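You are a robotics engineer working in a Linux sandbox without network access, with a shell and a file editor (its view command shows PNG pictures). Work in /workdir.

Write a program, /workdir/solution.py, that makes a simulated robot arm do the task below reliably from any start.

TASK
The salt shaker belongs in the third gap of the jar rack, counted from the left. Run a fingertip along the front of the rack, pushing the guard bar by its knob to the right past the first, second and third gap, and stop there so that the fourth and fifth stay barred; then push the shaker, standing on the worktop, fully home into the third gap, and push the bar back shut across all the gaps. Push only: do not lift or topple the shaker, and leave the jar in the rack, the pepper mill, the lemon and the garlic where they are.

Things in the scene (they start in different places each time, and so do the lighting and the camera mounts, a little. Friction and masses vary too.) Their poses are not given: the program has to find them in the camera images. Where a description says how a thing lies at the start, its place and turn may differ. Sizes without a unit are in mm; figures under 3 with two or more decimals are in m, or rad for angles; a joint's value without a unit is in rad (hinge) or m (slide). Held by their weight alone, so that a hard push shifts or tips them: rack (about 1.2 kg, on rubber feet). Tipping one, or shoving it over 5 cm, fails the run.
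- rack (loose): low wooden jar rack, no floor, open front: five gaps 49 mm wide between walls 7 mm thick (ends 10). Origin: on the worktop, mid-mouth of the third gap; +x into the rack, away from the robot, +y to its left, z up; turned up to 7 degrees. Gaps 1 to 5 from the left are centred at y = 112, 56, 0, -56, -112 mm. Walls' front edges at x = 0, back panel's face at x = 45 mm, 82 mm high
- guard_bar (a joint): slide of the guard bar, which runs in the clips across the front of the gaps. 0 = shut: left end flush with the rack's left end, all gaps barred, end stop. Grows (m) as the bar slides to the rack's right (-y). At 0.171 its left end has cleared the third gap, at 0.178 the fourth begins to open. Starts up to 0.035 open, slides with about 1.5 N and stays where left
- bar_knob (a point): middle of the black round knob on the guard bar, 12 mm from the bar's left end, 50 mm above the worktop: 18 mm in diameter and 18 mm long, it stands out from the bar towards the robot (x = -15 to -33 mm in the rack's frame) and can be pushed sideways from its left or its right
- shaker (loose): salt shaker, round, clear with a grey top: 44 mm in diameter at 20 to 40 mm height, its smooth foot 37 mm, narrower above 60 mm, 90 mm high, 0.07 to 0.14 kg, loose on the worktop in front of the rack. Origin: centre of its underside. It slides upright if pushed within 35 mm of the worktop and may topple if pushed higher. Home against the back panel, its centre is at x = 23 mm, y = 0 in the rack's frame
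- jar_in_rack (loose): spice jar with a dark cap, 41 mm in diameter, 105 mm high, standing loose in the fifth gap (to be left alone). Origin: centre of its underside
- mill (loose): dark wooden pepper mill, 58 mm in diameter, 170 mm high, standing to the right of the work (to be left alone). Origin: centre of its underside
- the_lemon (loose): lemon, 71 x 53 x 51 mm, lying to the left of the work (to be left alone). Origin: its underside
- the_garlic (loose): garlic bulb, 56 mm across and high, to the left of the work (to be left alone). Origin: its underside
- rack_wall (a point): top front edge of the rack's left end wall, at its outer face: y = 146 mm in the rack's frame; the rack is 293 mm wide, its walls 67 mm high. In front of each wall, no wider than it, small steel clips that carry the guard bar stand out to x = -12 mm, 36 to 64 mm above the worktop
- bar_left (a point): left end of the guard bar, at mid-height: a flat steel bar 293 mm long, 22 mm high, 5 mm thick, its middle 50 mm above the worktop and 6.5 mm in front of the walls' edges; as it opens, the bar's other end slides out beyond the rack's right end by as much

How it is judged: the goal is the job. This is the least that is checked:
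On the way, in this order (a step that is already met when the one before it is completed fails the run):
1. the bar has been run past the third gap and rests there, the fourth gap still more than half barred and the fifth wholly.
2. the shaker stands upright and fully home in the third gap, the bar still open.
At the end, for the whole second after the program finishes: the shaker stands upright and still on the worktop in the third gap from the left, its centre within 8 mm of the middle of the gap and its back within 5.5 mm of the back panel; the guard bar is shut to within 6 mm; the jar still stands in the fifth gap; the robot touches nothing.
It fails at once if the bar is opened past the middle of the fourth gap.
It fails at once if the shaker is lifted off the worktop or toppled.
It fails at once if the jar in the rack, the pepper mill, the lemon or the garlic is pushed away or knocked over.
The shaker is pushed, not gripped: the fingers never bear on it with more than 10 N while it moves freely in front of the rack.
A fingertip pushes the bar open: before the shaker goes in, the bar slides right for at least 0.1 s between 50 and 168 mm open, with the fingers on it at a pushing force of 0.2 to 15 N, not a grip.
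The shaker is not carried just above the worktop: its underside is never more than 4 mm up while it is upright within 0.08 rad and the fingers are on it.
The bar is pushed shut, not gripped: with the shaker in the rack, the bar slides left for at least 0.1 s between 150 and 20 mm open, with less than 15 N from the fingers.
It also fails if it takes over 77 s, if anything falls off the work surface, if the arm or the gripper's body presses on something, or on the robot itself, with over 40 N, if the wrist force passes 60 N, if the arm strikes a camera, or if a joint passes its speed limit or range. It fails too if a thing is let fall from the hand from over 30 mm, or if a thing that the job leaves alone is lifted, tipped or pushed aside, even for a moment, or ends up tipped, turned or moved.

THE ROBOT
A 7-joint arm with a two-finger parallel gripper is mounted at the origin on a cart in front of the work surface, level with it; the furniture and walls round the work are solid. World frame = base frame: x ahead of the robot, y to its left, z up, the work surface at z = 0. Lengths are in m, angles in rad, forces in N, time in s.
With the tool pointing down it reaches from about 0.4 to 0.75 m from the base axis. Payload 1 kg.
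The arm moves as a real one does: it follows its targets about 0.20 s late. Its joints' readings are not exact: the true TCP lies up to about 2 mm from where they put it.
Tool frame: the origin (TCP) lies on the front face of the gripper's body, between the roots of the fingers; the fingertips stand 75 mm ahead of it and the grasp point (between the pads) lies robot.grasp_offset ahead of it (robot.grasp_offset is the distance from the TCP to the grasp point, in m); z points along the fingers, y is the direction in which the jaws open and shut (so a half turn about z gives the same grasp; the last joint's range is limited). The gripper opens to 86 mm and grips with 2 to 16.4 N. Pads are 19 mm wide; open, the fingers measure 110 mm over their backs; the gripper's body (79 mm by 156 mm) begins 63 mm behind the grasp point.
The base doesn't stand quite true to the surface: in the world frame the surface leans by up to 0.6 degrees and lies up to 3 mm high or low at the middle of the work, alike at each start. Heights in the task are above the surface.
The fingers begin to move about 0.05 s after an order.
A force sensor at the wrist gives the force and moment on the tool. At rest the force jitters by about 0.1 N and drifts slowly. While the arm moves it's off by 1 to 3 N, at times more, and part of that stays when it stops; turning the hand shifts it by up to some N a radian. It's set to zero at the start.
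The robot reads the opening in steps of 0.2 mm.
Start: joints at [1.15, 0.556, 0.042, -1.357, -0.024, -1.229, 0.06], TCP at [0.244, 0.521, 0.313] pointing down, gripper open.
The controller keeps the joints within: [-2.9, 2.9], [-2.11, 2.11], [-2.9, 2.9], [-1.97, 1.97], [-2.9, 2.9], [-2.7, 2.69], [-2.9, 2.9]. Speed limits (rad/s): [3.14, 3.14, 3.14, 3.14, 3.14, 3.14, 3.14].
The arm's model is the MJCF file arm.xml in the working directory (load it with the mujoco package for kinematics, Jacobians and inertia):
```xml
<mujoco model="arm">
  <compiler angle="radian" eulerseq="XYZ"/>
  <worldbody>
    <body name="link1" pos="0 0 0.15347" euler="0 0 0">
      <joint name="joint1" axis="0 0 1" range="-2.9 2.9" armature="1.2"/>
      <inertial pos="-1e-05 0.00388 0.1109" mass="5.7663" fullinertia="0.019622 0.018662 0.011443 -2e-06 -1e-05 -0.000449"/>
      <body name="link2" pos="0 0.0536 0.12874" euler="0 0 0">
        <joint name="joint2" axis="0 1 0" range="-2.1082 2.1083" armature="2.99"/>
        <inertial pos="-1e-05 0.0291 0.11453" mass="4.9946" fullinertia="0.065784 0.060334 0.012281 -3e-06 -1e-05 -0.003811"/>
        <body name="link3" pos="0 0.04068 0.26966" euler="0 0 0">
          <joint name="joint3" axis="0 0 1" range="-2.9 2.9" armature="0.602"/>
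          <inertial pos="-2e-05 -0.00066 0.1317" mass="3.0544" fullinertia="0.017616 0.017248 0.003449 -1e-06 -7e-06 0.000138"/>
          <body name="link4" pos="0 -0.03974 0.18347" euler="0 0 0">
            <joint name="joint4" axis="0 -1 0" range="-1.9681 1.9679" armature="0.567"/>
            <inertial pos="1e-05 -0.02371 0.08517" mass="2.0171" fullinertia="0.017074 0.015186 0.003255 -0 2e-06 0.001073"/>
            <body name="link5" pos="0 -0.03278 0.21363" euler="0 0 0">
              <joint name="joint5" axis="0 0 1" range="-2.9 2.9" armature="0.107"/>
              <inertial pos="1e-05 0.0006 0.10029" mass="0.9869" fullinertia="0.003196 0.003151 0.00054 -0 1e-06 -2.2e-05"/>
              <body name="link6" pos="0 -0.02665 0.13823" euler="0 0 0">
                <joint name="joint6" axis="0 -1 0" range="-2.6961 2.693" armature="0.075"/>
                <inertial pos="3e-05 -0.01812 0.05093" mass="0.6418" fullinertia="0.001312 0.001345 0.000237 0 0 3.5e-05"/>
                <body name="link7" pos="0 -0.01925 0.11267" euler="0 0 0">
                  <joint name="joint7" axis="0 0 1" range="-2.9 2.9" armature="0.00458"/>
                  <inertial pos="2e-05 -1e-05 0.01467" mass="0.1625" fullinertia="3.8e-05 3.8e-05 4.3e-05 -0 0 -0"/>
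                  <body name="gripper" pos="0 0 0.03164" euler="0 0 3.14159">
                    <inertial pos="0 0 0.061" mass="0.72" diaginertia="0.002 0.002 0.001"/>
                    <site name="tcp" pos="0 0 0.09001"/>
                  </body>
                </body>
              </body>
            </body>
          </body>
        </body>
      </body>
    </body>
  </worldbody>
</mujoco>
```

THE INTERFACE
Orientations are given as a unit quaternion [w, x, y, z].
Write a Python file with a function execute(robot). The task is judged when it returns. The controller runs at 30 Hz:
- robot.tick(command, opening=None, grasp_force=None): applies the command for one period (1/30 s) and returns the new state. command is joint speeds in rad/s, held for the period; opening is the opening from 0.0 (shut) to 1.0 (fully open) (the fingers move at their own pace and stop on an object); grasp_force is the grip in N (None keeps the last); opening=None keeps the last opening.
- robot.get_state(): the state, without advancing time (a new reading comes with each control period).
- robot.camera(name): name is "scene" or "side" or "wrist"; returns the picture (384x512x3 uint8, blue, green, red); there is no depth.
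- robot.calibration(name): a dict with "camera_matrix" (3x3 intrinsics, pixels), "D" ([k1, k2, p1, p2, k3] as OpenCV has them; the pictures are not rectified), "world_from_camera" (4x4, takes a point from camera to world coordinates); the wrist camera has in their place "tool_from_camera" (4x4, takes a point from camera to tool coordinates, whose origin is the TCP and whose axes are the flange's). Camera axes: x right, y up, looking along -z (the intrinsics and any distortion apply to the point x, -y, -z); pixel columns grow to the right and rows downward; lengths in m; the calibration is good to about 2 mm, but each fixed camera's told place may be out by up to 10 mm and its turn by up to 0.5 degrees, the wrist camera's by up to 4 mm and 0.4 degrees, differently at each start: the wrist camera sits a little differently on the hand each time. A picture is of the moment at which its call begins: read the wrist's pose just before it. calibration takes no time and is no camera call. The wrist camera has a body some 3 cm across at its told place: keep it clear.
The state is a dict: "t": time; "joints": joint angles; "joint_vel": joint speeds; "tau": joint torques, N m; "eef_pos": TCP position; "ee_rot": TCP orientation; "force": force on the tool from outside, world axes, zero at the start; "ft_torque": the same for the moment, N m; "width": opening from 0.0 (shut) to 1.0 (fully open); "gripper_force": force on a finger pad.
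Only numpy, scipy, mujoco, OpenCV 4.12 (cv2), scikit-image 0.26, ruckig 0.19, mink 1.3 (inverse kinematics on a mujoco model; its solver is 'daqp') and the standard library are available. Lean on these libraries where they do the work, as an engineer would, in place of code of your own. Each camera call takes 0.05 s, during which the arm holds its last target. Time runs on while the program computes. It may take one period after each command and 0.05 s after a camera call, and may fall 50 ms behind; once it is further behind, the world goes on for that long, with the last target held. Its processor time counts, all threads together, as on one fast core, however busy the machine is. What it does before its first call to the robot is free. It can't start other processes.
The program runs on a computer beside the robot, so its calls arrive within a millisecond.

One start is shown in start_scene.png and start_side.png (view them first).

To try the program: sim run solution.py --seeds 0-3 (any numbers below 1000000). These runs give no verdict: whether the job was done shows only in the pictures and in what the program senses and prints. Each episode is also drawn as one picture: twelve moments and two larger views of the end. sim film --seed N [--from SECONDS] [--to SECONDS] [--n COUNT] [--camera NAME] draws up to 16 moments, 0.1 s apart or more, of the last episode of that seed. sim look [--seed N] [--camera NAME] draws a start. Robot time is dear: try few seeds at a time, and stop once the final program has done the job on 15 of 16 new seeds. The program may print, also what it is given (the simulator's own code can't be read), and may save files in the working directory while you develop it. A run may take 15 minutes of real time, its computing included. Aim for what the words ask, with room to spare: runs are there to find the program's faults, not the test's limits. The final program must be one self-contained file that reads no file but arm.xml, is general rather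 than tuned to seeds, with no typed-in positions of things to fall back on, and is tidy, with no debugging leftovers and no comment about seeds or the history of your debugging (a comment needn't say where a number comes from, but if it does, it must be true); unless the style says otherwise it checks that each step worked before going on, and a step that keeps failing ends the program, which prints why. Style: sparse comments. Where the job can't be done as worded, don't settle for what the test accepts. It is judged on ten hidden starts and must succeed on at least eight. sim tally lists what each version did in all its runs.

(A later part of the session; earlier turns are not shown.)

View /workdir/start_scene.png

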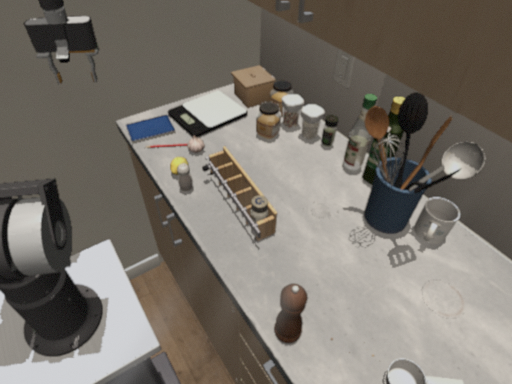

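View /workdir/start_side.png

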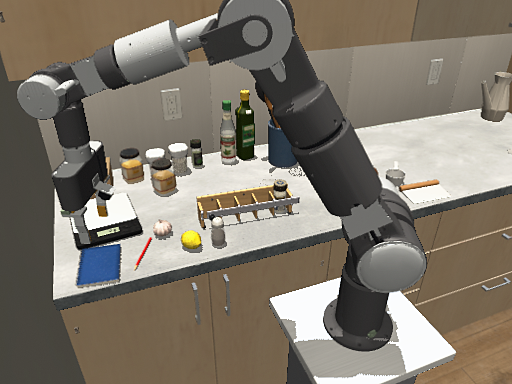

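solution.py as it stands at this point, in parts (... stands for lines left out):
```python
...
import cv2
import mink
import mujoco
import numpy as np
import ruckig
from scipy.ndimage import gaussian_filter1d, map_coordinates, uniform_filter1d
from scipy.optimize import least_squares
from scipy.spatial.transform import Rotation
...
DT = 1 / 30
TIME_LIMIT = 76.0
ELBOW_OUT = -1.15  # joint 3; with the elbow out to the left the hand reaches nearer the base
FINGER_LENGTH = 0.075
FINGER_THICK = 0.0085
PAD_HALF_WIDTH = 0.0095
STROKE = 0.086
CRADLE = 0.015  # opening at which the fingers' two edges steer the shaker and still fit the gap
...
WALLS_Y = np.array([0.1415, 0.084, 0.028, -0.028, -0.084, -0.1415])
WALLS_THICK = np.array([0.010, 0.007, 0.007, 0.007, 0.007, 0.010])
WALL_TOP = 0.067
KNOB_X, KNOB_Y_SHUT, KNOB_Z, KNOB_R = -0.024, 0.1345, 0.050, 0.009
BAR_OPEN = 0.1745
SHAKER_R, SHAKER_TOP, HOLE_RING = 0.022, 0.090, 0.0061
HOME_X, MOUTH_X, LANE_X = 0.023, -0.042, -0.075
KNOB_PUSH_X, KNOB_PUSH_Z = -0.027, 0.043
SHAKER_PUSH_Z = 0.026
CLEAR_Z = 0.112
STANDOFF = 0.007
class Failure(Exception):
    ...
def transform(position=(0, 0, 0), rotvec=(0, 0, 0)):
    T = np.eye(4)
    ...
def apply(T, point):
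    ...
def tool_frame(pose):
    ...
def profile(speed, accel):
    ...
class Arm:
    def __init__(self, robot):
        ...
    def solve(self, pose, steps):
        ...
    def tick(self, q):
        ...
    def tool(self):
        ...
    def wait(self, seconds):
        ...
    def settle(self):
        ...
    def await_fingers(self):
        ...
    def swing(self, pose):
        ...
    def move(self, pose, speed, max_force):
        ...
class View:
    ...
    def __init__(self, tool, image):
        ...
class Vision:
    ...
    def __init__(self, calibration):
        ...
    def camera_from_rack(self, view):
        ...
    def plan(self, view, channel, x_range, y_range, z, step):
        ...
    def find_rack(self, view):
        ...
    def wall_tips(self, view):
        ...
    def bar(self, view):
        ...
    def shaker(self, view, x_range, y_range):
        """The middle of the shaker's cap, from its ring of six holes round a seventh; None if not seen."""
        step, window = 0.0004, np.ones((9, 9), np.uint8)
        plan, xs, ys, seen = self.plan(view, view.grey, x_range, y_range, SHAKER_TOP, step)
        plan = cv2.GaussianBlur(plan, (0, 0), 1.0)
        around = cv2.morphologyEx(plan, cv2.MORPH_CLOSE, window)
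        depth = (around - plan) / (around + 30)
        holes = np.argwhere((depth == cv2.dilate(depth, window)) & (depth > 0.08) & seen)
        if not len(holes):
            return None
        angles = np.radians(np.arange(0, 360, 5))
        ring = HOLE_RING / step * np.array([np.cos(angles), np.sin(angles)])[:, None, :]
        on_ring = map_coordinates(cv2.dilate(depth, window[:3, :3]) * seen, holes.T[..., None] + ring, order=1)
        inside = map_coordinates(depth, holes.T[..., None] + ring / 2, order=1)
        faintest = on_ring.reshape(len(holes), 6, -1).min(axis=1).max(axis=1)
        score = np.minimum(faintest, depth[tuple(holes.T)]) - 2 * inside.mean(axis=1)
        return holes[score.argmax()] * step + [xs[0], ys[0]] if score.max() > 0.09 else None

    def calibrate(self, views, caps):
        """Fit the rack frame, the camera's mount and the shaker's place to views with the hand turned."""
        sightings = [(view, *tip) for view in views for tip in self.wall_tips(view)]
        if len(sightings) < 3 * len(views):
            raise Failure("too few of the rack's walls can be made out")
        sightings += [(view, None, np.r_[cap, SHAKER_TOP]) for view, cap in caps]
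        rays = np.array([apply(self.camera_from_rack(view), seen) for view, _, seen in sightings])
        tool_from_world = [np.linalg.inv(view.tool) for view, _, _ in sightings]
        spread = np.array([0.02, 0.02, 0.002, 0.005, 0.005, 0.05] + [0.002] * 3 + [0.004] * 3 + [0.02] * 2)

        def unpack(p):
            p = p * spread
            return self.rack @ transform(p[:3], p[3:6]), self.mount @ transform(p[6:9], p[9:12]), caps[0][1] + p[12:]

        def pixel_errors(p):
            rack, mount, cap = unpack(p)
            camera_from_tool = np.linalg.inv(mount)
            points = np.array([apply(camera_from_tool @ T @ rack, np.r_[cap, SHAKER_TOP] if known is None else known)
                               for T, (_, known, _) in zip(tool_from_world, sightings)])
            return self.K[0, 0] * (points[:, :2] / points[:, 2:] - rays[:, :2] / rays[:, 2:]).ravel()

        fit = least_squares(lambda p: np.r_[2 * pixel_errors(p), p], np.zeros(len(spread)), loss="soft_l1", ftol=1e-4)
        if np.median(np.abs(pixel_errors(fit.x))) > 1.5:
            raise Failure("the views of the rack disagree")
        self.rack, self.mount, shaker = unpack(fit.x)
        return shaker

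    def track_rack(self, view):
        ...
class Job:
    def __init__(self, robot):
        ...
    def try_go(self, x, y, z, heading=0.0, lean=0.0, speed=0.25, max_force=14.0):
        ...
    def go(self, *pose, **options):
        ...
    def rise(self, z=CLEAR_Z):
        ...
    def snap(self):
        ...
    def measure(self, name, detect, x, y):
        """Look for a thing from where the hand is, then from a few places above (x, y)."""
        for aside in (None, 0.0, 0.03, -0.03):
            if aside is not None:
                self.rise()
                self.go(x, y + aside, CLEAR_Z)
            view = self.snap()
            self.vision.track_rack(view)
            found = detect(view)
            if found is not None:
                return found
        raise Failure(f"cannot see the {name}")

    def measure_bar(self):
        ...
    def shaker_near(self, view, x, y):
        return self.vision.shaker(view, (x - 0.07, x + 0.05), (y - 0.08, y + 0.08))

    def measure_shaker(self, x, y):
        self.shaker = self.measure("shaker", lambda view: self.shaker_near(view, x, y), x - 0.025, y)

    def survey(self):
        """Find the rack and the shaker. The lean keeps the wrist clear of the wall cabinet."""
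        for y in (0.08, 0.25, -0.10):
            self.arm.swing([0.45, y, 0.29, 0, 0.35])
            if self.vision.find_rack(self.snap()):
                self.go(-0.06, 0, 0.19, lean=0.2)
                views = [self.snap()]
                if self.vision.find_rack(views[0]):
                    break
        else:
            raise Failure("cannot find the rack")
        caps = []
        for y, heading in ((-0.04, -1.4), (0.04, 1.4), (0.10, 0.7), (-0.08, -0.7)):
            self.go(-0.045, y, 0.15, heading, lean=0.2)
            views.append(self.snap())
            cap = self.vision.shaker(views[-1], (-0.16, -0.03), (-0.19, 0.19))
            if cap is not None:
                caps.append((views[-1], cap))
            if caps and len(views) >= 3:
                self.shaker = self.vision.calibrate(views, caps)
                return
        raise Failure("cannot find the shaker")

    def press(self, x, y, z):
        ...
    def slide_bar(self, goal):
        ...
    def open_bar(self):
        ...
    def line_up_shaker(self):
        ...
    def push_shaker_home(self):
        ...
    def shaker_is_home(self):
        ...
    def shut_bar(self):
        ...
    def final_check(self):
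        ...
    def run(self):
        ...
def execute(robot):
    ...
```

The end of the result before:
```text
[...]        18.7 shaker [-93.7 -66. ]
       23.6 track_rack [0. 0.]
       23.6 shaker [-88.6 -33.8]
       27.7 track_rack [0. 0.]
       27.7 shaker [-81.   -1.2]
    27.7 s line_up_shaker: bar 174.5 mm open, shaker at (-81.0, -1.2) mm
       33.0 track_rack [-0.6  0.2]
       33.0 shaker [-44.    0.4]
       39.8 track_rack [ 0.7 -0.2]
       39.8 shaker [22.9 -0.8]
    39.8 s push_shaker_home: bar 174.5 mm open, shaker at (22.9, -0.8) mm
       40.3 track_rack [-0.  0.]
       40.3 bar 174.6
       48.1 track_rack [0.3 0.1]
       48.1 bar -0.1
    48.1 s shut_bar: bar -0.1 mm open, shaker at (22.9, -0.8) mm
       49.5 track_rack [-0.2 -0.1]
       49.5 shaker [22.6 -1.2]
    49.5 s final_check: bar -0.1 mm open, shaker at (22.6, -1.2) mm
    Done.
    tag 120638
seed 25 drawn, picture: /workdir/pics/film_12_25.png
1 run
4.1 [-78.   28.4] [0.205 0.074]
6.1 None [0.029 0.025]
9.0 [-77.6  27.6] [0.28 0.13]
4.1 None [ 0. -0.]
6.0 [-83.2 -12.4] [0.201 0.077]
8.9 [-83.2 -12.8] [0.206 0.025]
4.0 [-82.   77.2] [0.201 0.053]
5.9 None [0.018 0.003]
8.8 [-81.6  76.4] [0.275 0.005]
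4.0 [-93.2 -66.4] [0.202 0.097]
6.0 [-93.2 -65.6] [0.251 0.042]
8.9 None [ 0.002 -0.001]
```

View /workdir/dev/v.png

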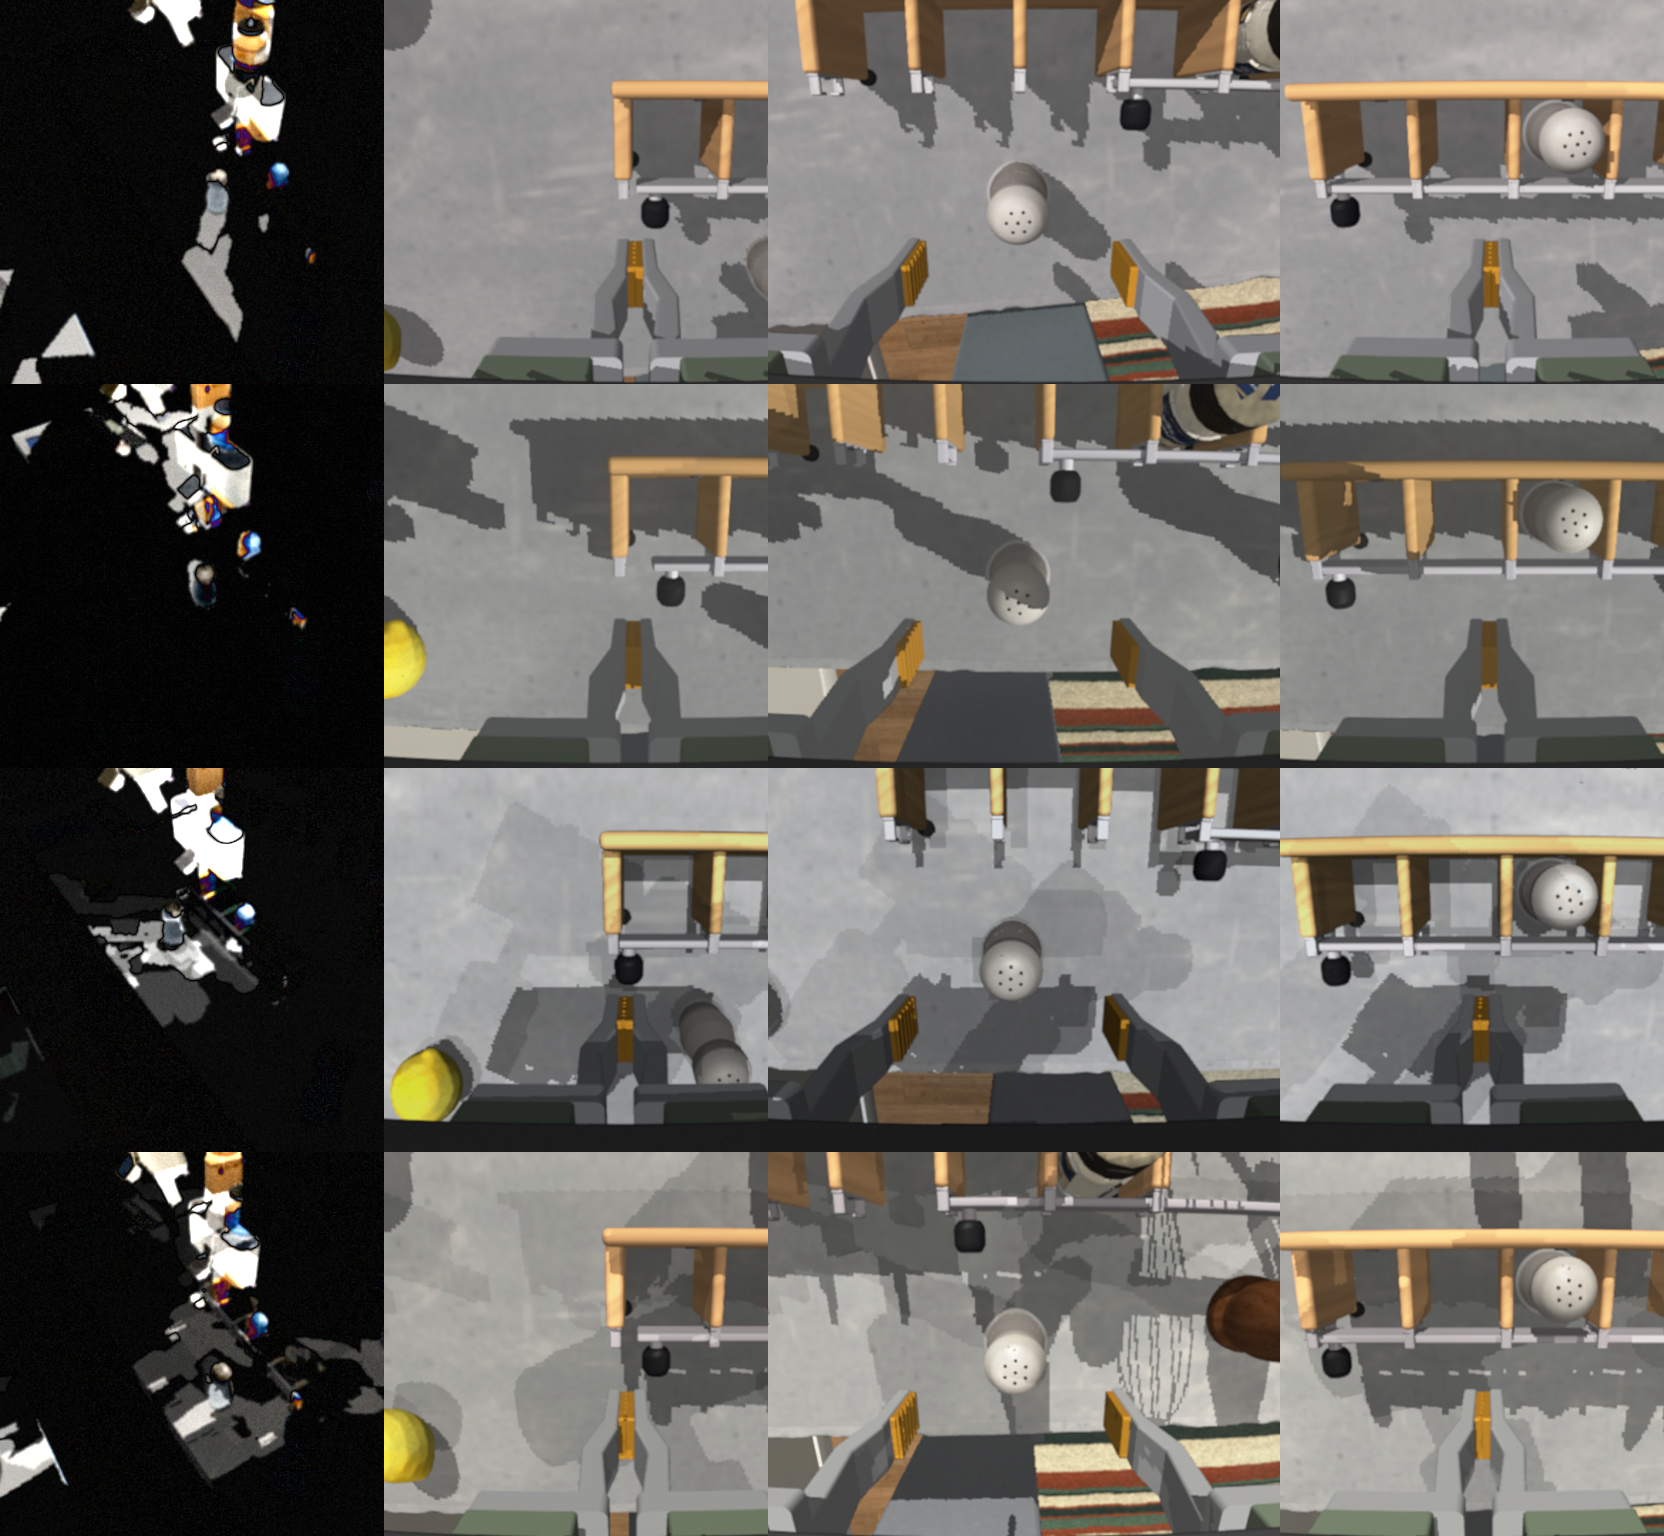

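```bash
cd /workdir; cp solution.py dev/prev.py; python3 - <<'E'
s=open('solution.py').read()
a=s.index("        faintest = on_ring");b=s.index("    def calibrate")
s=s[:a]+'''        # For each turn of the cap, the six holes from faintest to clearest; a shadow's edge may hide one.
        sixes = np.sort(on_ring.reshape(len(holes), 6, -1), axis=1)
        faint = np.minimum(sixes[:, 1], sixes[:, :3].mean(axis=1)).max(axis=1)
        score = np.minimum(faint, depth[tuple(holes.T)]) - 2 * np.median(inside, axis=1)
        return holes[score.argmax()] * step + [xs[0], ys[0]] if score.max() > 0.13 else None

'''+s[b:]
s=s.replace('''        for aside in (None, 0.0, 0.03, -0.03):
            if aside is not None:
                self.rise()
                self.go(x, y + aside, CLEAR_Z)''','''        for shift in (None, (0, 0), (-0.012, 0.03), (0.008, -0.03)):
            if shift:
                self.rise()
                self.go(x + shift[0], y + shift[1], CLEAR_Z)''')
s=s.replace("self.shaker_near(view, x, y), x - 0.025, y)","self.shaker_near(view, x, y), min(x, -0.01) - 0.025, y)")
open('solution.py','w').write(s)
E
cat > dev/t3.py <<'E'
import pickle,glob,numpy as np
N={};O={}
exec(open('solution.py').read().replace("        return holes[score.argmax()]","        far=np.linalg.norm(holes-holes[score.argmax()],axis=1)>5;self.sc=(score.max(),score[far].max(initial=0))\n        return holes[score.argmax()]"),N);exec(open('dev/prev.py').read(),O)
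tr=[];fa=[]
for f in glob.glob('dev/r_*.pkl'):
    c,log,pics=pickle.load(open(f,'rb'));V,W=N['Vision'](c['wrist']),O['Vision'](c['wrist'])
    for i,p in enumerate(pics[2:]):
        V.rack=W.rack=pics[-1]['rack'];V.mount=W.mount=pics[-1]['mount'];v=N['View'](p['T'],p['im'])
        a,b=(X.shaker(v,(-.16,-.03 if i<2 else .07),(-.19,.19) if i<2 else (-.11,.14)) for X in(V,W))
        if (a is None)!=(b is None) or (a is not None and np.abs(a-b).max()>.001): print(f,p['t'],a,b,V.sc)
        if a is not None: tr.append(V.sc)
        else: fa.append(V.sc[0])
tr=np.array(tr);print(len(tr),np.sort(tr[:,0])[:8].round(2),'runner-up',np.sort(tr[:,1])[-6:].round(2),'margin',np.sort(tr[:,0]-tr[:,1])[:5].round(2),'none',np.sort(fa)[-6:].round(2))
# reach at the extremes
class R:
    def get_state(s): return dict(joints=[.7,1.1,-1.15,-1.8,1.2,-1.1,-.8])
A=N['Arm'](R())
for x in (.37,.36,.35,.345,.34,.335):
    try: print(x,A.solve(np.array([x,0,.026,0,0]),40).round(2),A.task.compute_error(A.config).round(4))
    except Exception as e: print(e)
E
python3 dev/t3.py
```

```text
dev/r_128172.pkl 10.8333 None [-0.0028  0.1308] (np.float32(0.103137754), np.float32(0.065343335))
dev/r_129482.pkl 10.8 [-0.0028  0.1324] None (np.float32(0.1516557), np.float32(0.09200563))
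dev/r_129482.pkl 17.6333 [-0.0032 -0.036 ] None (np.float32(0.13926116), np.float32(0.13798396))
dev/r_118656.pkl 18.4 [-0.0828 -0.0124] None (np.float32(0.20414291), np.float32(0.05114167))
91 [0.14 0.15 0.15 0.2  0.2  0.21 0.21 0.22] runner-up [0.14 0.14 0.14 0.15 0.16 0.16] margin [0.   0.06 0.09 0.12 0.13] none [0.06 0.07 0.08 0.1  0.11 0.12]
0.37 [ 0.66  1.21 -1.15 -1.92  1.34 -1.07 -1.12] [ 0. -0. -0.  0.  0.  0.]
0.36 [ 0.67  1.2  -1.15 -1.95  1.35 -1.06 -1.14] [ 0.  0. -0.  0.  0.  0.]
0.35 [ 0.68  1.27 -1.21 -1.95  1.37 -1.15 -1.16] [-0.0013  0.      0.0002 -0.0007  0.029   0.    ]
0.345 [ 0.68  1.3  -1.24 -1.95  1.38 -1.19 -1.17] [-0.0021  0.      0.0003 -0.0011  0.046   0.    ]
cannot reach [0.34  0.    0.026 0.    0.   ]
cannot reach [0.335 0.    0.026 0.    0.   ]
```

```bash
cd /workdir; sed -i 's/score.max() > 0.13/score.max() > 0.17/; s/(x - 0.07, x + 0.05), (y - 0.08, y + 0.08)/(x - 0.04, x + 0.04), (y - 0.04, y + 0.04)/; s/(-0.16, -0.03), (-0.19/(-0.16, -0.04), (-0.19/' solution.py; sim run solution.py --seeds 1000-1003
```

```text
seed 1000: ran (51.0 s)
  peaks (forces smoothed over 0.04 s; joint_speed as a share of its limit): {'wrist_N': 4.17, 'joint_speed': 0.58}
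  printed:
    17.3 s open_bar: bar 174.1 mm open, shaker at (-85.1, 87.2) mm
    28.2 s line_up_shaker: bar 174.1 mm open, shaker at (-76.7, 1.6) mm
    40.1 s push_shaker_home: bar 174.1 mm open, shaker at (22.6, -1.2) mm
    48.3 s shut_bar: bar -0.2 mm open, shaker at (22.6, -1.2) mm
    49.6 s final_check: bar -0.2 mm open, shaker at (23.0, -1.6) mm
    Done.
seed 1001: ran (50.33 s)
  peaks (forces smoothed over 0.04 s; joint_speed as a share of its limit): {'wrist_N': 4.36, 'joint_speed': 0.6}
  printed:
    16.6 s open_bar: bar 173.9 mm open, shaker at (-80.1, -95.3) mm
    27.6 s line_up_shaker: bar 173.9 mm open, shaker at (-76.2, -0.4) mm
    39.4 s push_shaker_home: bar 173.9 mm open, shaker at (22.8, -1.2) mm
    47.6 s shut_bar: bar -0.1 mm open, shaker at (22.8, -1.2) mm
    49.0 s final_check: bar -0.1 mm open, shaker at (23.0, -1.6) mm
    Done.
seed 1002: ran (46.25 s)
  peaks (forces smoothed over 0.04 s; joint_speed as a share of its limit): {'wrist_N': 3.66, 'joint_speed': 0.61}
  printed:
    17.0 s open_bar: bar 174.7 mm open, shaker at (-92.4, -47.1) mm
    23.5 s line_up_shaker: bar 174.7 mm open, shaker at (-82.2, -1.6) mm
    35.3 s push_shaker_home: bar 174.7 mm open, shaker at (23.0, -0.8) mm
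    43.5 s shut_bar: bar -0.3 mm open, shaker at (23.0, -0.8) mm
    44.9 s final_check: bar -0.3 mm open, shaker at (23.0, -1.2) mm
    Done.
seed 1003: ran (45.55 s)
  peaks (forces smoothed over 0.04 s; joint_speed as a share of its limit): {'wrist_N': 4.16, 'joint_speed': 0.6}
  printed:
    16.9 s open_bar: bar 175.5 mm open, shaker at (-85.8, 11.1) mm
    22.5 s line_up_shaker: bar 175.5 mm open, shaker at (-84.0, 2.4) mm
    34.6 s push_shaker_home: bar 175.5 mm open, shaker at (22.4, -0.4) mm
    42.9 s shut_bar: bar 0.1 mm open, shaker at (22.4, -0.4) mm
    44.2 s final_check: bar 0.1 mm open, shaker at (22.2, -0.8) mm
    Done.
seed 1000 drawn, picture: /workdir/pics/film_16_1000.png
seed 1001 drawn, picture: /workdir/pics/film_16_1001.png
seed 1002 drawn, picture: /workdir/pics/film_16_1002.png
seed 1003 drawn, picture: /workdir/pics/film_16_1003.png
4 run
```

View /workdir/pics/film_16_1001.png

```bash
cd /workdir; sim run solution.py --seeds 1004-1009
```

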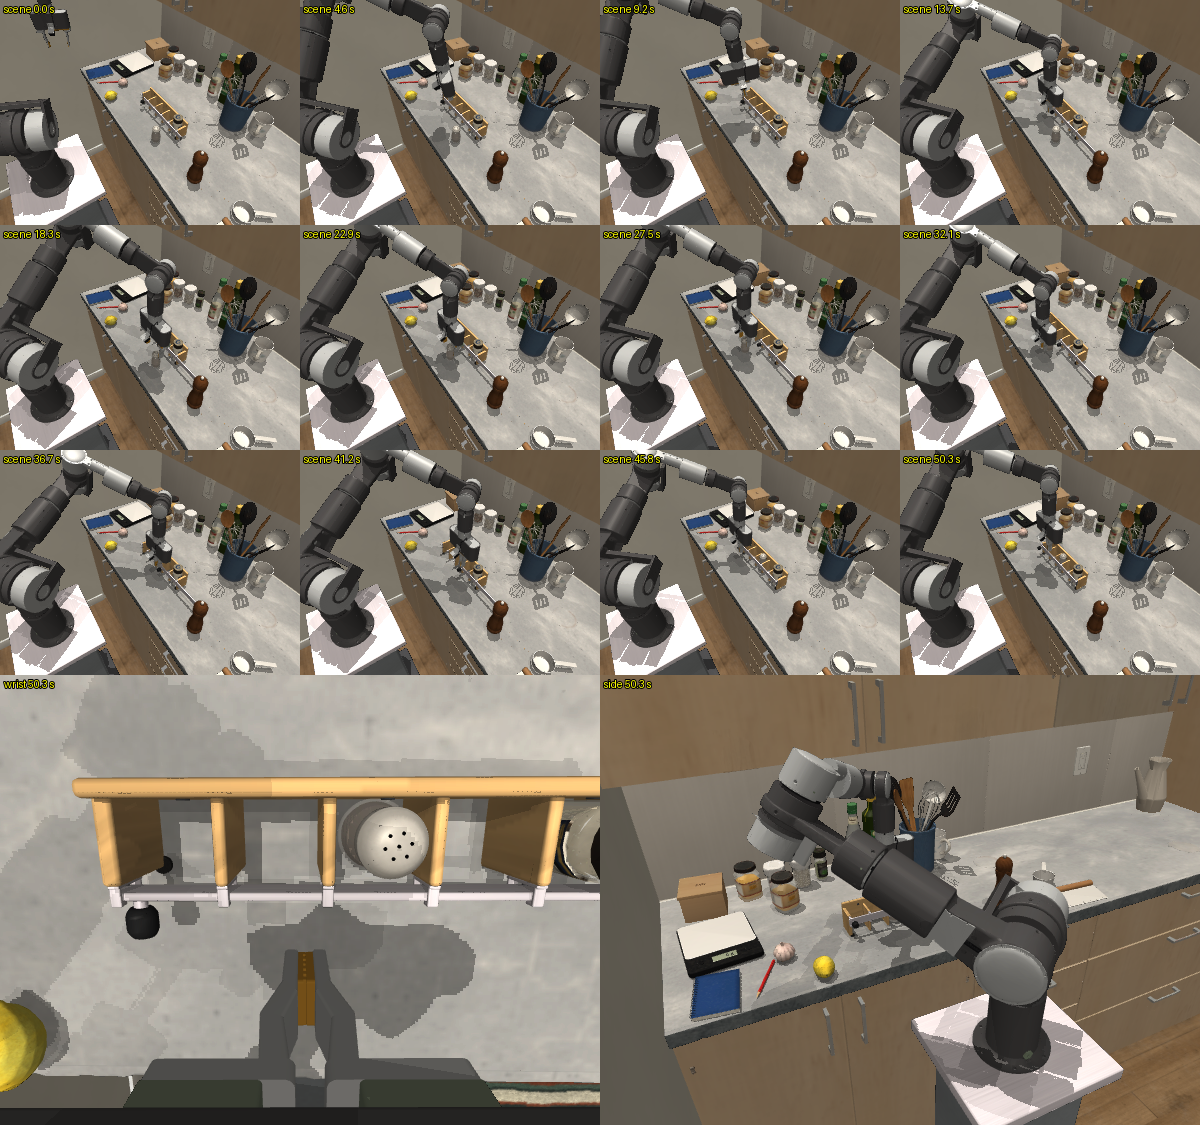

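```text
seed 1004: ran (51.0 s)
  peaks (forces smoothed over 0.04 s; joint_speed as a share of its limit): {'wrist_N': 3.66, 'joint_speed': 0.6}
  printed:
    17.4 s open_bar: bar 174.3 mm open, shaker at (-89.6, 78.3) mm
    28.2 s line_up_shaker: bar 174.3 mm open, shaker at (-77.3, 2.0) mm
    40.1 s push_shaker_home: bar 174.3 mm open, shaker at (23.3, -0.8) mm
    48.3 s shut_bar: bar -0.5 mm open, shaker at (23.3, -0.8) mm
    49.6 s final_check: bar -0.5 mm open, shaker at (23.4, -1.2) mm
    Done.
seed 1005: ran (45.98 s)
  peaks (forces smoothed over 0.04 s; joint_speed as a share of its limit): {'wrist_N': 4.09, 'joint_speed': 0.59}
  printed:
    17.2 s open_bar: bar 174.8 mm open, shaker at (-81.9, -37.4) mm
    23.3 s line_up_shaker: bar 174.8 mm open, shaker at (-77.1, -0.4) mm
    35.0 s push_shaker_home: bar 174.8 mm open, shaker at (23.7, -1.6) mm
    43.3 s shut_bar: bar -0.2 mm open, shaker at (23.7, -1.6) mm
    44.6 s final_check: bar -0.2 mm open, shaker at (23.4, -1.6) mm
    Done.
seed 1006: ran (49.77 s)
  peaks (forces smoothed over 0.04 s; joint_speed as a share of its limit): {'wrist_N': 3.98, 'joint_speed': 0.6}
  printed:
    17.4 s open_bar: bar 174.9 mm open, shaker at (-78.1, -53.3) mm
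    27.2 s line_up_shaker: bar 174.9 mm open, shaker at (-73.2, -1.2) mm
    38.8 s push_shaker_home: bar 174.9 mm open, shaker at (22.9, -1.2) mm
    47.1 s shut_bar: bar -0.3 mm open, shaker at (22.9, -1.2) mm
    48.4 s final_check: bar -0.3 mm open, shaker at (23.0, -1.6) mm
    Done.
seed 1007: ran (50.13 s)
  peaks (forces smoothed over 0.04 s; joint_speed as a share of its limit): {'wrist_N': 3.9, 'joint_speed': 0.59}
  printed:
    16.7 s open_bar: bar 174.3 mm open, shaker at (-82.8, 76.5) mm
    27.3 s line_up_shaker: bar 174.3 mm open, shaker at (-76.6, 0.8) mm
    39.2 s push_shaker_home: bar 174.3 mm open, shaker at (23.7, -1.6) mm
    47.4 s shut_bar: bar -0.4 mm open, shaker at (23.7, -1.6) mm
    48.8 s final_check: bar -0.4 mm open, shaker at (23.8, -2.0) mm
    Done.
seed 1008: ran (54.92 s)
  peaks (forces smoothed over 0.04 s; joint_speed as a share of its limit): {'wrist_N': 4.35, 'joint_speed': 0.58}
  printed:
    17.2 s open_bar: bar 174.0 mm open, shaker at (-84.4, -113.8) mm
    32.2 s line_up_shaker: bar 174.0 mm open, shaker at (-76.2, -0.8) mm
    44.0 s push_shaker_home: bar 174.0 mm open, shaker at (22.9, -0.4) mm
    52.2 s shut_bar: bar -0.3 mm open, shaker at (22.9, -0.4) mm
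    53.6 s final_check: bar -0.3 mm open, shaker at (23.0, -0.8) mm
    Done.
seed 1009: ran (50.53 s)
  peaks (forces smoothed over 0.04 s; joint_speed as a share of its limit): {'wrist_N': 4.54, 'joint_speed': 0.6}
  printed:
    16.9 s open_bar: bar 175.5 mm open, shaker at (-94.5, -83.4) mm
    27.8 s line_up_shaker: bar 175.5 mm open, shaker at (-77.8, -0.8) mm
    39.5 s push_shaker_home: bar 175.5 mm open, shaker at (23.5, -0.8) mm
    47.8 s shut_bar: bar -0.2 mm open, shaker at (23.5, -0.8) mm
    49.2 s final_check: bar -0.2 mm open, shaker at (23.4, -1.2) mm
    Done.
seed 1004 drawn, picture: /workdir/pics/film_22_1004.png
seed 1005 drawn, picture: /workdir/pics/film_22_1005.png
seed 1006 drawn, picture: /workdir/pics/film_22_1006.png
seed 1007 drawn, picture: /workdir/pics/film_22_1007.png
seed 1008 drawn, picture: /workdir/pics/film_22_1008.png
seed 1009 drawn, picture: /workdir/pics/film_22_1009.png
6 run
```

```bash
cd /workdir; sim run solution.py --seeds 1010-1015; python3 - <<'E'
import cv2,glob,numpy as np
o=[]
for s in range(1000,1016):
    im=cv2.imread(glob.glob(f'pics/film_*_{s}.png')[0]);a=im[0:225,0:300][55:205,80:230];b=im[450:675,900:1200][55:205,80:230]
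    f=lambda i:cv2.resize(i,(225,225),interpolation=cv2.INTER_CUBIC)
    o.append(np.hstack([cv2.putText(f(a),str(s),(3,215),0,.6,(0,255,255),2),f(cv2.convertScaleAbs(cv2.absdiff(a,b),alpha=3)),cv2.resize(im[675:,:600],(300,225),interpolation=cv2.INTER_AREA)]))
cv2.imwrite('dev/v.png',np.vstack([np.hstack(o[i:i+2]) for i in range(0,16,2)]))
E
```

View /workdir/dev/v.png

```text
seed 1010: ran (50.67 s)
  peaks (forces smoothed over 0.04 s; joint_speed as a share of its limit): {'wrist_N': 3.83, 'joint_speed': 0.6}
  printed:
    17.5 s open_bar: bar 174.7 mm open, shaker at (-93.1, -64.6) mm
    27.8 s line_up_shaker: bar 174.7 mm open, shaker at (-80.1, 0.0) mm
    39.7 s push_shaker_home: bar 174.7 mm open, shaker at (22.5, -1.6) mm
    48.0 s shut_bar: bar -0.5 mm open, shaker at (22.5, -1.6) mm
    49.3 s final_check: bar -0.5 mm open, shaker at (22.6, -2.0) mm
    Done.
seed 1011: ran (55.22 s)
  peaks (forces smoothed over 0.04 s; joint_speed as a share of its limit): {'wrist_N': 4.55, 'joint_speed': 0.6}
  printed:
    17.2 s open_bar: bar 174.7 mm open, shaker at (-80.6, 118.2) mm
    32.5 s line_up_shaker: bar 174.7 mm open, shaker at (-76.3, 2.0) mm
    44.3 s push_shaker_home: bar 174.7 mm open, shaker at (22.6, -2.0) mm
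    52.5 s shut_bar: bar -0.3 mm open, shaker at (22.6, -2.0) mm
    53.9 s final_check: bar -0.3 mm open, shaker at (22.6, -2.4) mm
    Done.
seed 1012: ran (45.78 s)
  peaks (forces smoothed over 0.04 s; joint_speed as a share of its limit): {'wrist_N': 3.01, 'joint_speed': 0.59}
  printed:
    16.6 s open_bar: bar 174.0 mm open, shaker at (-77.0, 47.4) mm
    22.9 s line_up_shaker: bar 174.0 mm open, shaker at (-79.7, 1.6) mm
    34.9 s push_shaker_home: bar 174.0 mm open, shaker at (23.7, -0.8) mm
    43.1 s shut_bar: bar -0.2 mm open, shaker at (23.7, -0.8) mm
    44.4 s final_check: bar -0.2 mm open, shaker at (23.8, -1.2) mm
    Done.
seed 1013: ran (45.02 s)
  peaks (forces smoothed over 0.04 s; joint_speed as a share of its limit): {'wrist_N': 3.18, 'joint_speed': 0.6}
  printed:
    16.7 s open_bar: bar 174.7 mm open, shaker at (-81.2, 12.1) mm
    22.2 s line_up_shaker: bar 174.7 mm open, shaker at (-77.3, 2.4) mm
    34.1 s push_shaker_home: bar 174.7 mm open, shaker at (22.9, -1.2) mm
    42.3 s shut_bar: bar -0.3 mm open, shaker at (22.9, -1.2) mm
    43.7 s final_check: bar -0.3 mm open, shaker at (23.0, -1.6) mm
    Done.
seed 1014: ran (45.35 s)
  peaks (forces smoothed over 0.04 s; joint_speed as a share of its limit): {'wrist_N': 3.6, 'joint_speed': 0.61}
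  printed:
    16.9 s open_bar: bar 174.6 mm open, shaker at (-83.9, 15.0) mm
    22.5 s line_up_shaker: bar 174.6 mm open, shaker at (-79.5, 1.6) mm
    34.4 s push_shaker_home: bar 174.6 mm open, shaker at (22.7, -0.8) mm
    42.6 s shut_bar: bar -0.1 mm open, shaker at (22.7, -0.8) mm
    44.0 s final_check: bar -0.1 mm open, shaker at (23.0, -1.2) mm
    Done.
seed 1015: ran (45.72 s)
  peaks (forces smoothed over 0.04 s; joint_speed as a share of its limit): {'wrist_N': 4.32, 'joint_speed': 0.6}
  printed:
    16.6 s open_bar: bar 175.4 mm open, shaker at (-89.6, -41.4) mm
    23.0 s line_up_shaker: bar 175.4 mm open, shaker at (-80.2, -1.6) mm
    34.8 s push_shaker_home: bar 175.4 mm open, shaker at (22.7, -1.6) mm
    43.0 s shut_bar: bar -0.4 mm open, shaker at (22.7, -1.6) mm
    44.4 s final_check: bar -0.4 mm open, shaker at (22.6, -2.0) mm
    Done.
seed 1010 drawn, picture: /workdir/pics/film_28_1010.png
seed 1011 drawn, picture: /workdir/pics/film_28_1011.png
seed 1012 drawn, picture: /workdir/pics/film_28_1012.png
seed 1013 drawn, picture: /workdir/pics/film_28_1013.png
seed 1014 drawn, picture: /workdir/pics/film_28_1014.png
seed 1015 drawn, picture: /workdir/pics/film_28_1015.png
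6 run
```

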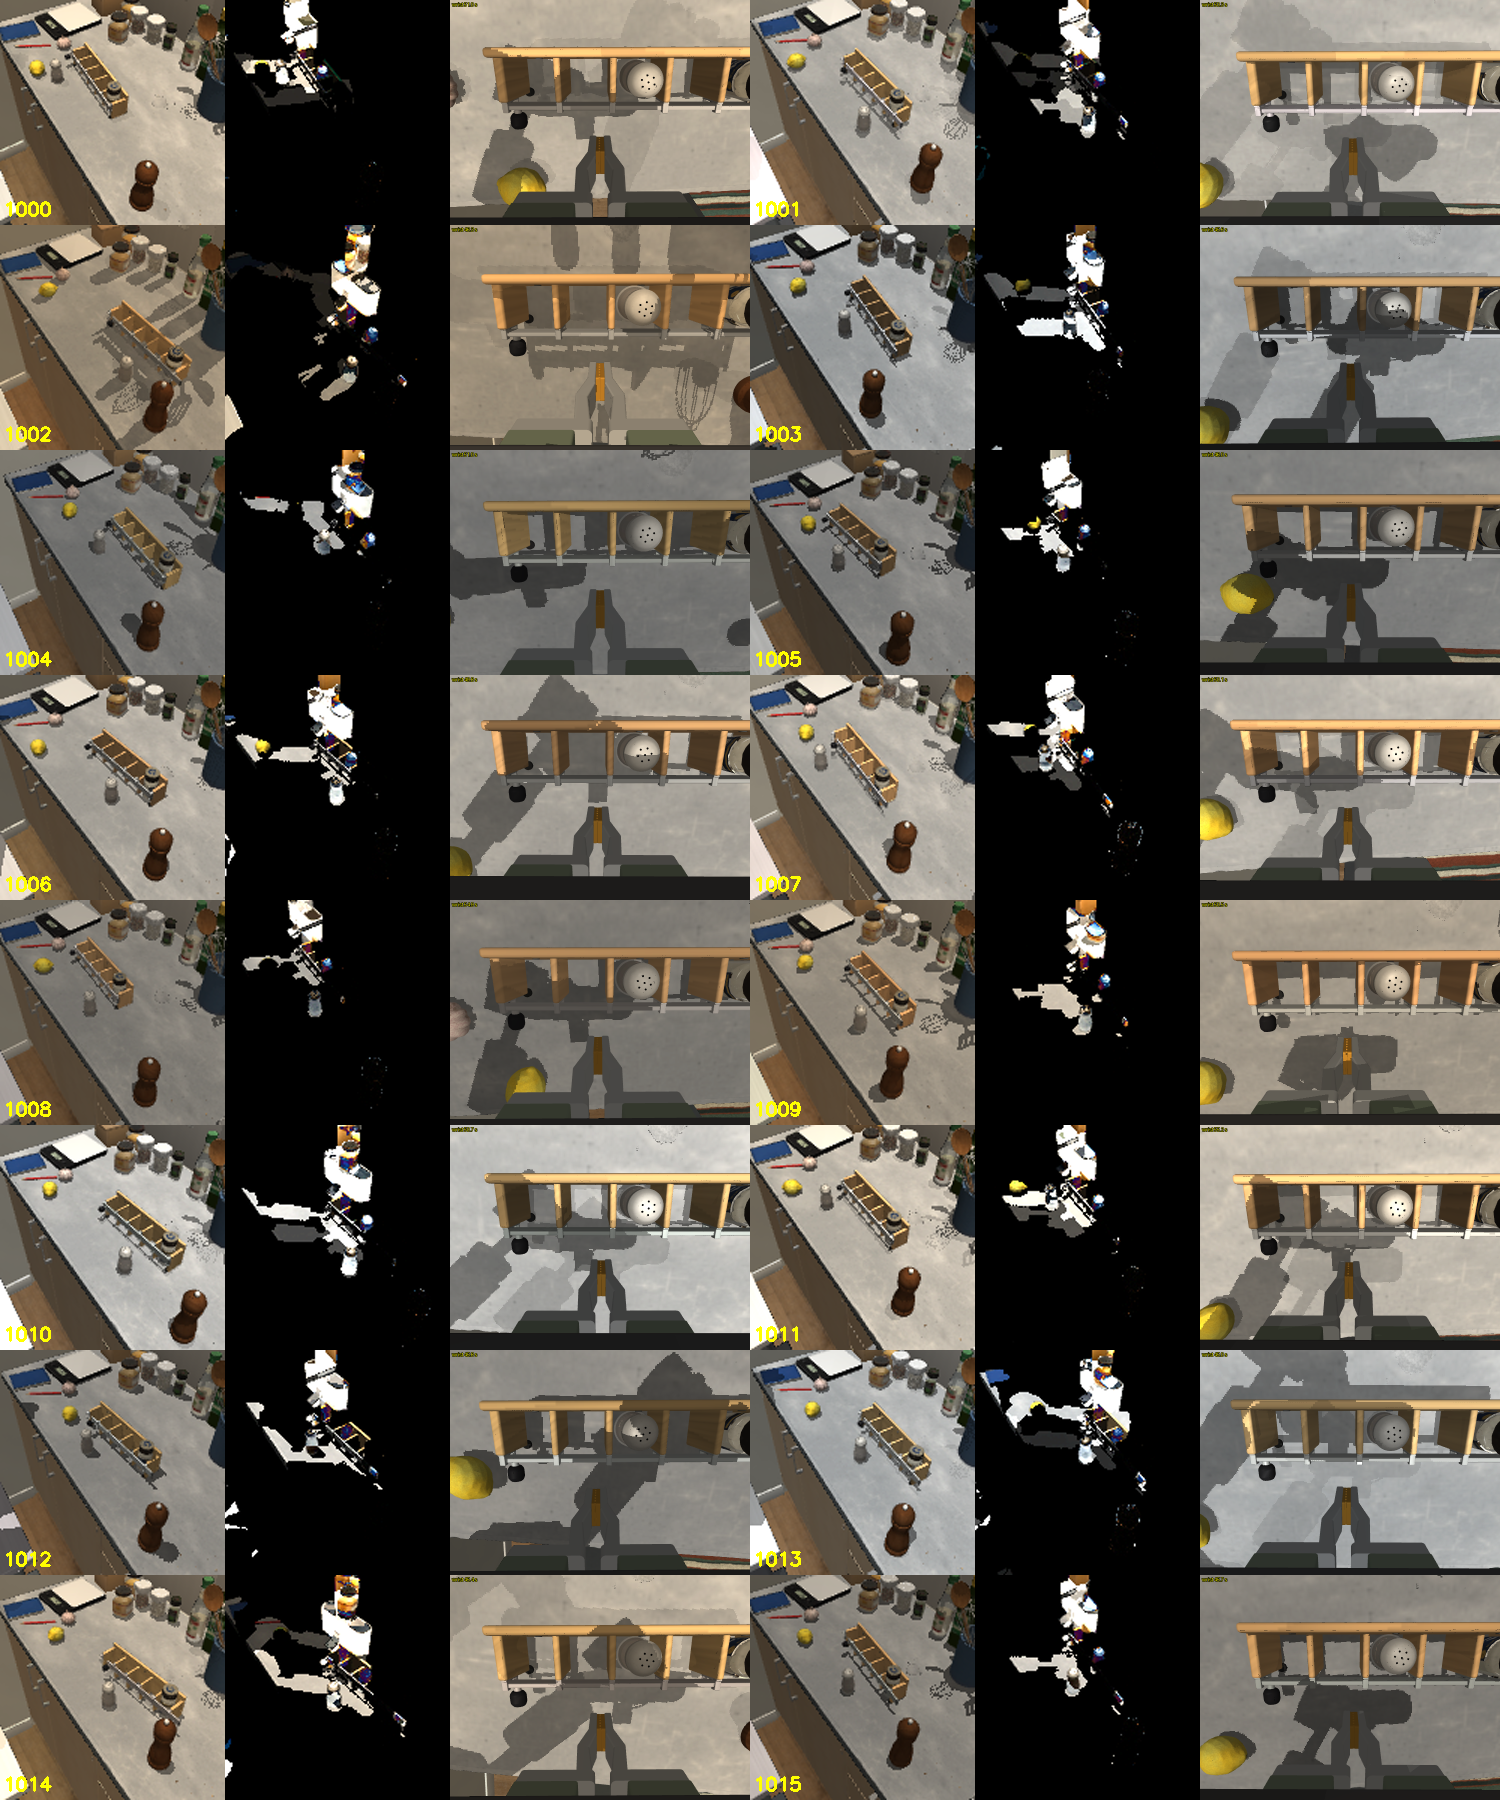

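```bash
cd /workdir; a=$(sim film --seed 1007 --from 0 --to 50 --n 16 --camera scene | awk '{print $2}'); cp $a dev/a.png; a=$(sim film --seed 1000 --from 18.5 --to 22 --n 8 --camera wrist| awk '{print $2}'); cp $a dev/b.png; python3 - <<'E'
import cv2,numpy as np
a=cv2.imread('dev/a.png');f=[a[r*225:r*225+225,c*300:c*300+300][148:195,168:198].astype(int) for r in range(4) for c in range(4)]
print('mill pixels changed vs previous frame',[int((np.abs(x-y).max(2)>20).sum()) for x,y in zip(f,f[1:])])
cv2.imwrite('dev/v.png',np.vstack([a,cv2.imread('dev/b.png')]))
E
sim tally; cat solution.py | sed -n 205,235p; ls
```

View /workdir/dev/v.png

```text
mill pixels changed vs previous frame [37, 0, 0, 52, 42, 0, 0, 0, 0, 0, 1, 1, 46, 55, 0]
version 1, dev/p0.py: 1 runs, on seeds 0; peak wrist force 0 N, highest fall 0 mm, largest shift of a thing to be left alone 0 mm
version 2, dev/p1.py: 2 runs, on seeds 5-6; peak wrist force 1 N, highest fall 0 mm, largest shift of a thing to be left alone 0 mm
version 3, dev/run.py: 1 runs, on seeds 5; peak wrist force 4 N, highest fall 0 mm, largest shift of a thing to be left alone 0 mm
version 4, dev/run.py: 4 runs, on seeds 6,18,27-28; peak wrist force 5 N, highest fall 0 mm, largest shift of a thing to be left alone 1 mm
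version 5, dev/run.py: 4 runs, on seeds 11,20,24-25; peak wrist force 4 N, highest fall 0 mm, largest shift of a thing to be left alone 0 mm
version 6, solution.py as it stands: 16 runs, on seeds 1000-1015; peak wrist force 4 N, highest fall 0 mm, largest shift of a thing to be left alone 1 mm
        return tips

    def bar(self, view):
        """How far the bar is open, from the two sides of its black knob; None if that is not seen."""
        step = 0.0002
        plan, _, ys, seen = self.plan(view, view.grey, (KNOB_X - 0.004, KNOB_X + 0.004), (-0.09, 0.17), KNOB_Z, step)
        shade = np.log(plan + 15).mean(axis=0)
        reach = round(0.016 / step)
        usable = uniform_filter1d(seen.all(axis=0) * 1.0, 2 * reach + 1, mode="constant") > 0.999
        if not usable.any():
            return None
        middle = np.argmin(np.where(usable, uniform_filter1d(shade, reach), np.inf))
        slope = gaussian_filter1d(shade, 2, order=1)
        right = middle - reach + np.argmin(slope[middle - reach:middle])
        left = middle + np.argmax(slope[middle:middle + reach])
        if not 0.015 < ys[left] - ys[right] < 0.024:
            return None
        if min(shade[middle - reach], shade[middle + reach]) - np.median(shade[right:left]) < 0.3:
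            return None
        return KNOB_Y_SHUT - (ys[left] + ys[right]) / 2

    def shaker(self, view, x_range, y_range):
        """The middle of the shaker's cap, from its ring of six holes round a seventh; None if not seen."""
        step, window = 0.0004, np.ones((9, 9), np.uint8)
        plan, xs, ys, seen = self.plan(view, view.grey, x_range, y_range, SHAKER_TOP, step)
        plan = cv2.GaussianBlur(plan, (0, 0), 1.0)
        around = cv2.morphologyEx(plan, cv2.MORPH_CLOSE, window)
        depth = (around - plan) / (around + 30)
        holes = np.argwhere((depth == cv2.dilate(depth, window)) & (depth > 0.08) & seen)
        if not len(holes):
            return None
arm.xml
dev
pics
solution.py
start_scene.png
start_side.png
```

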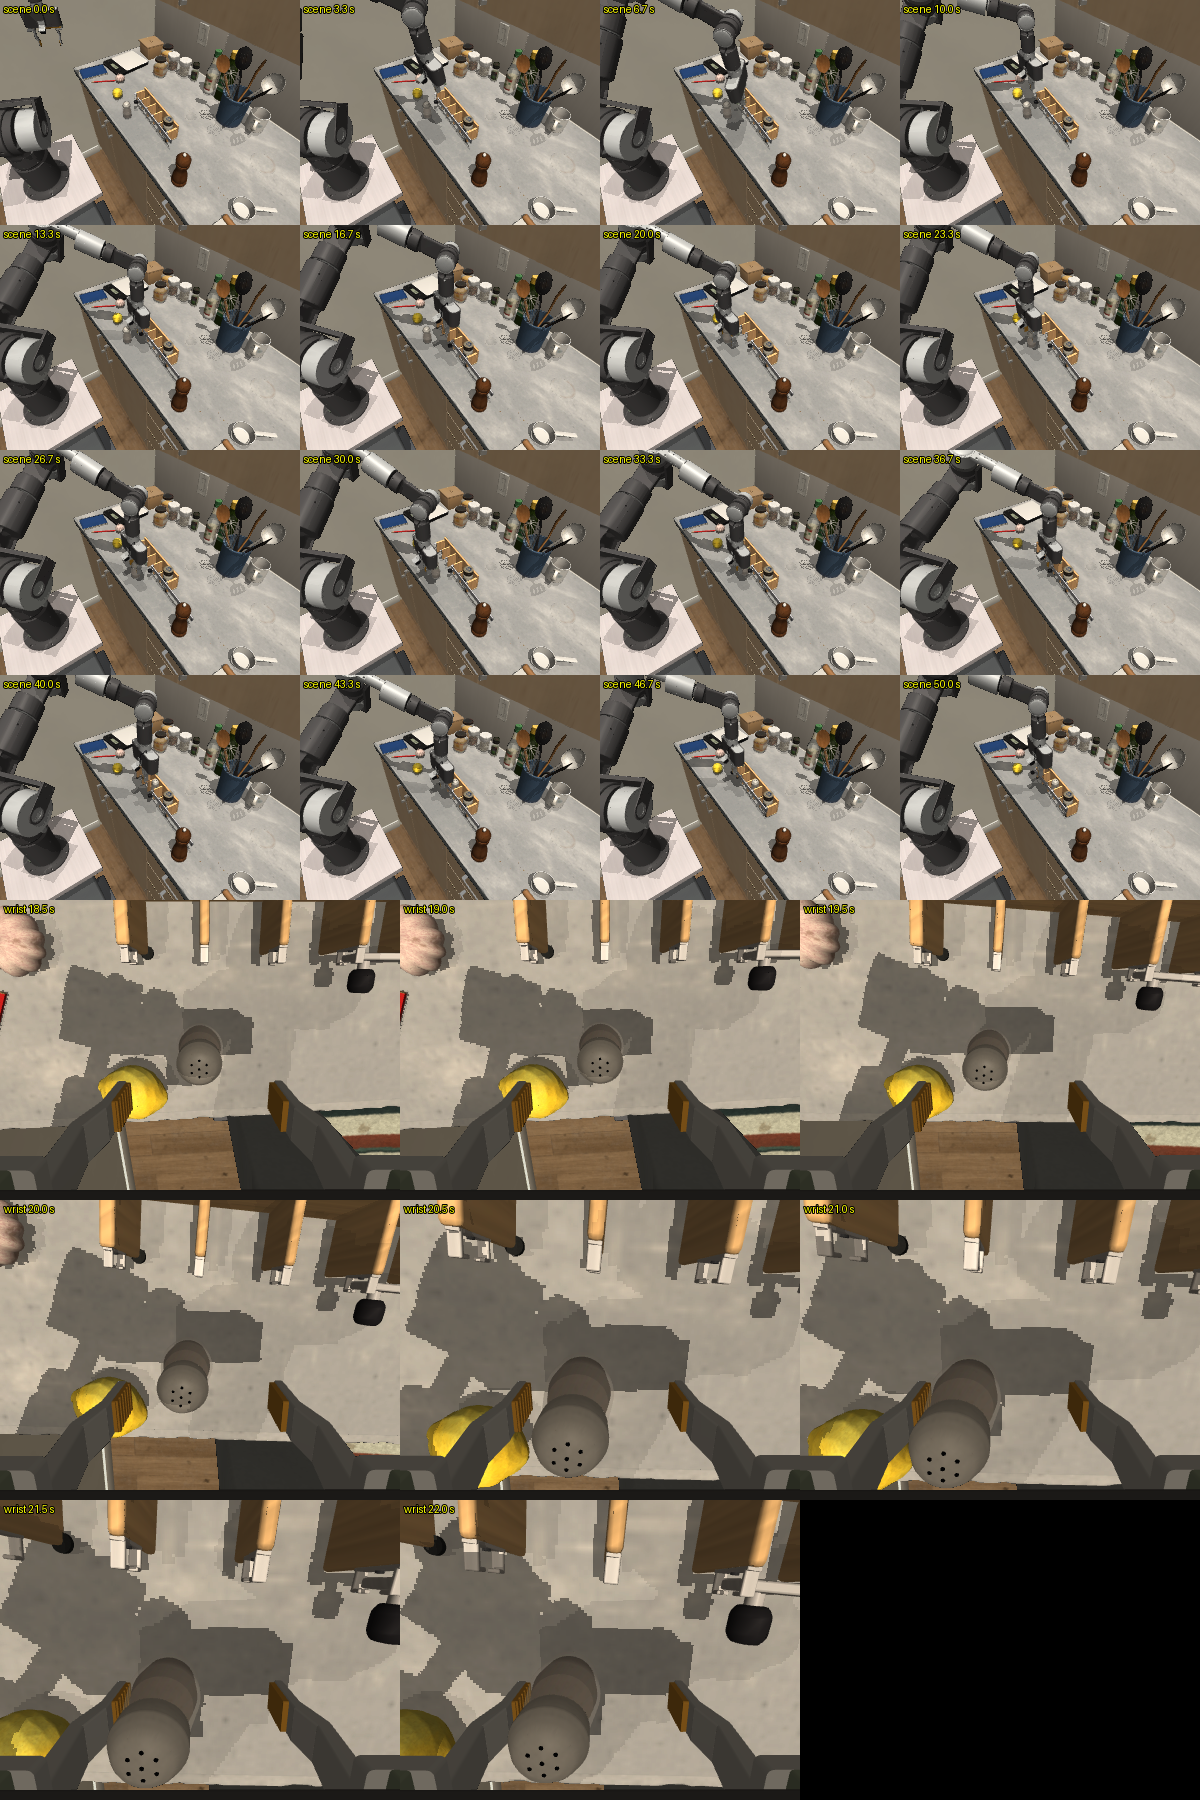

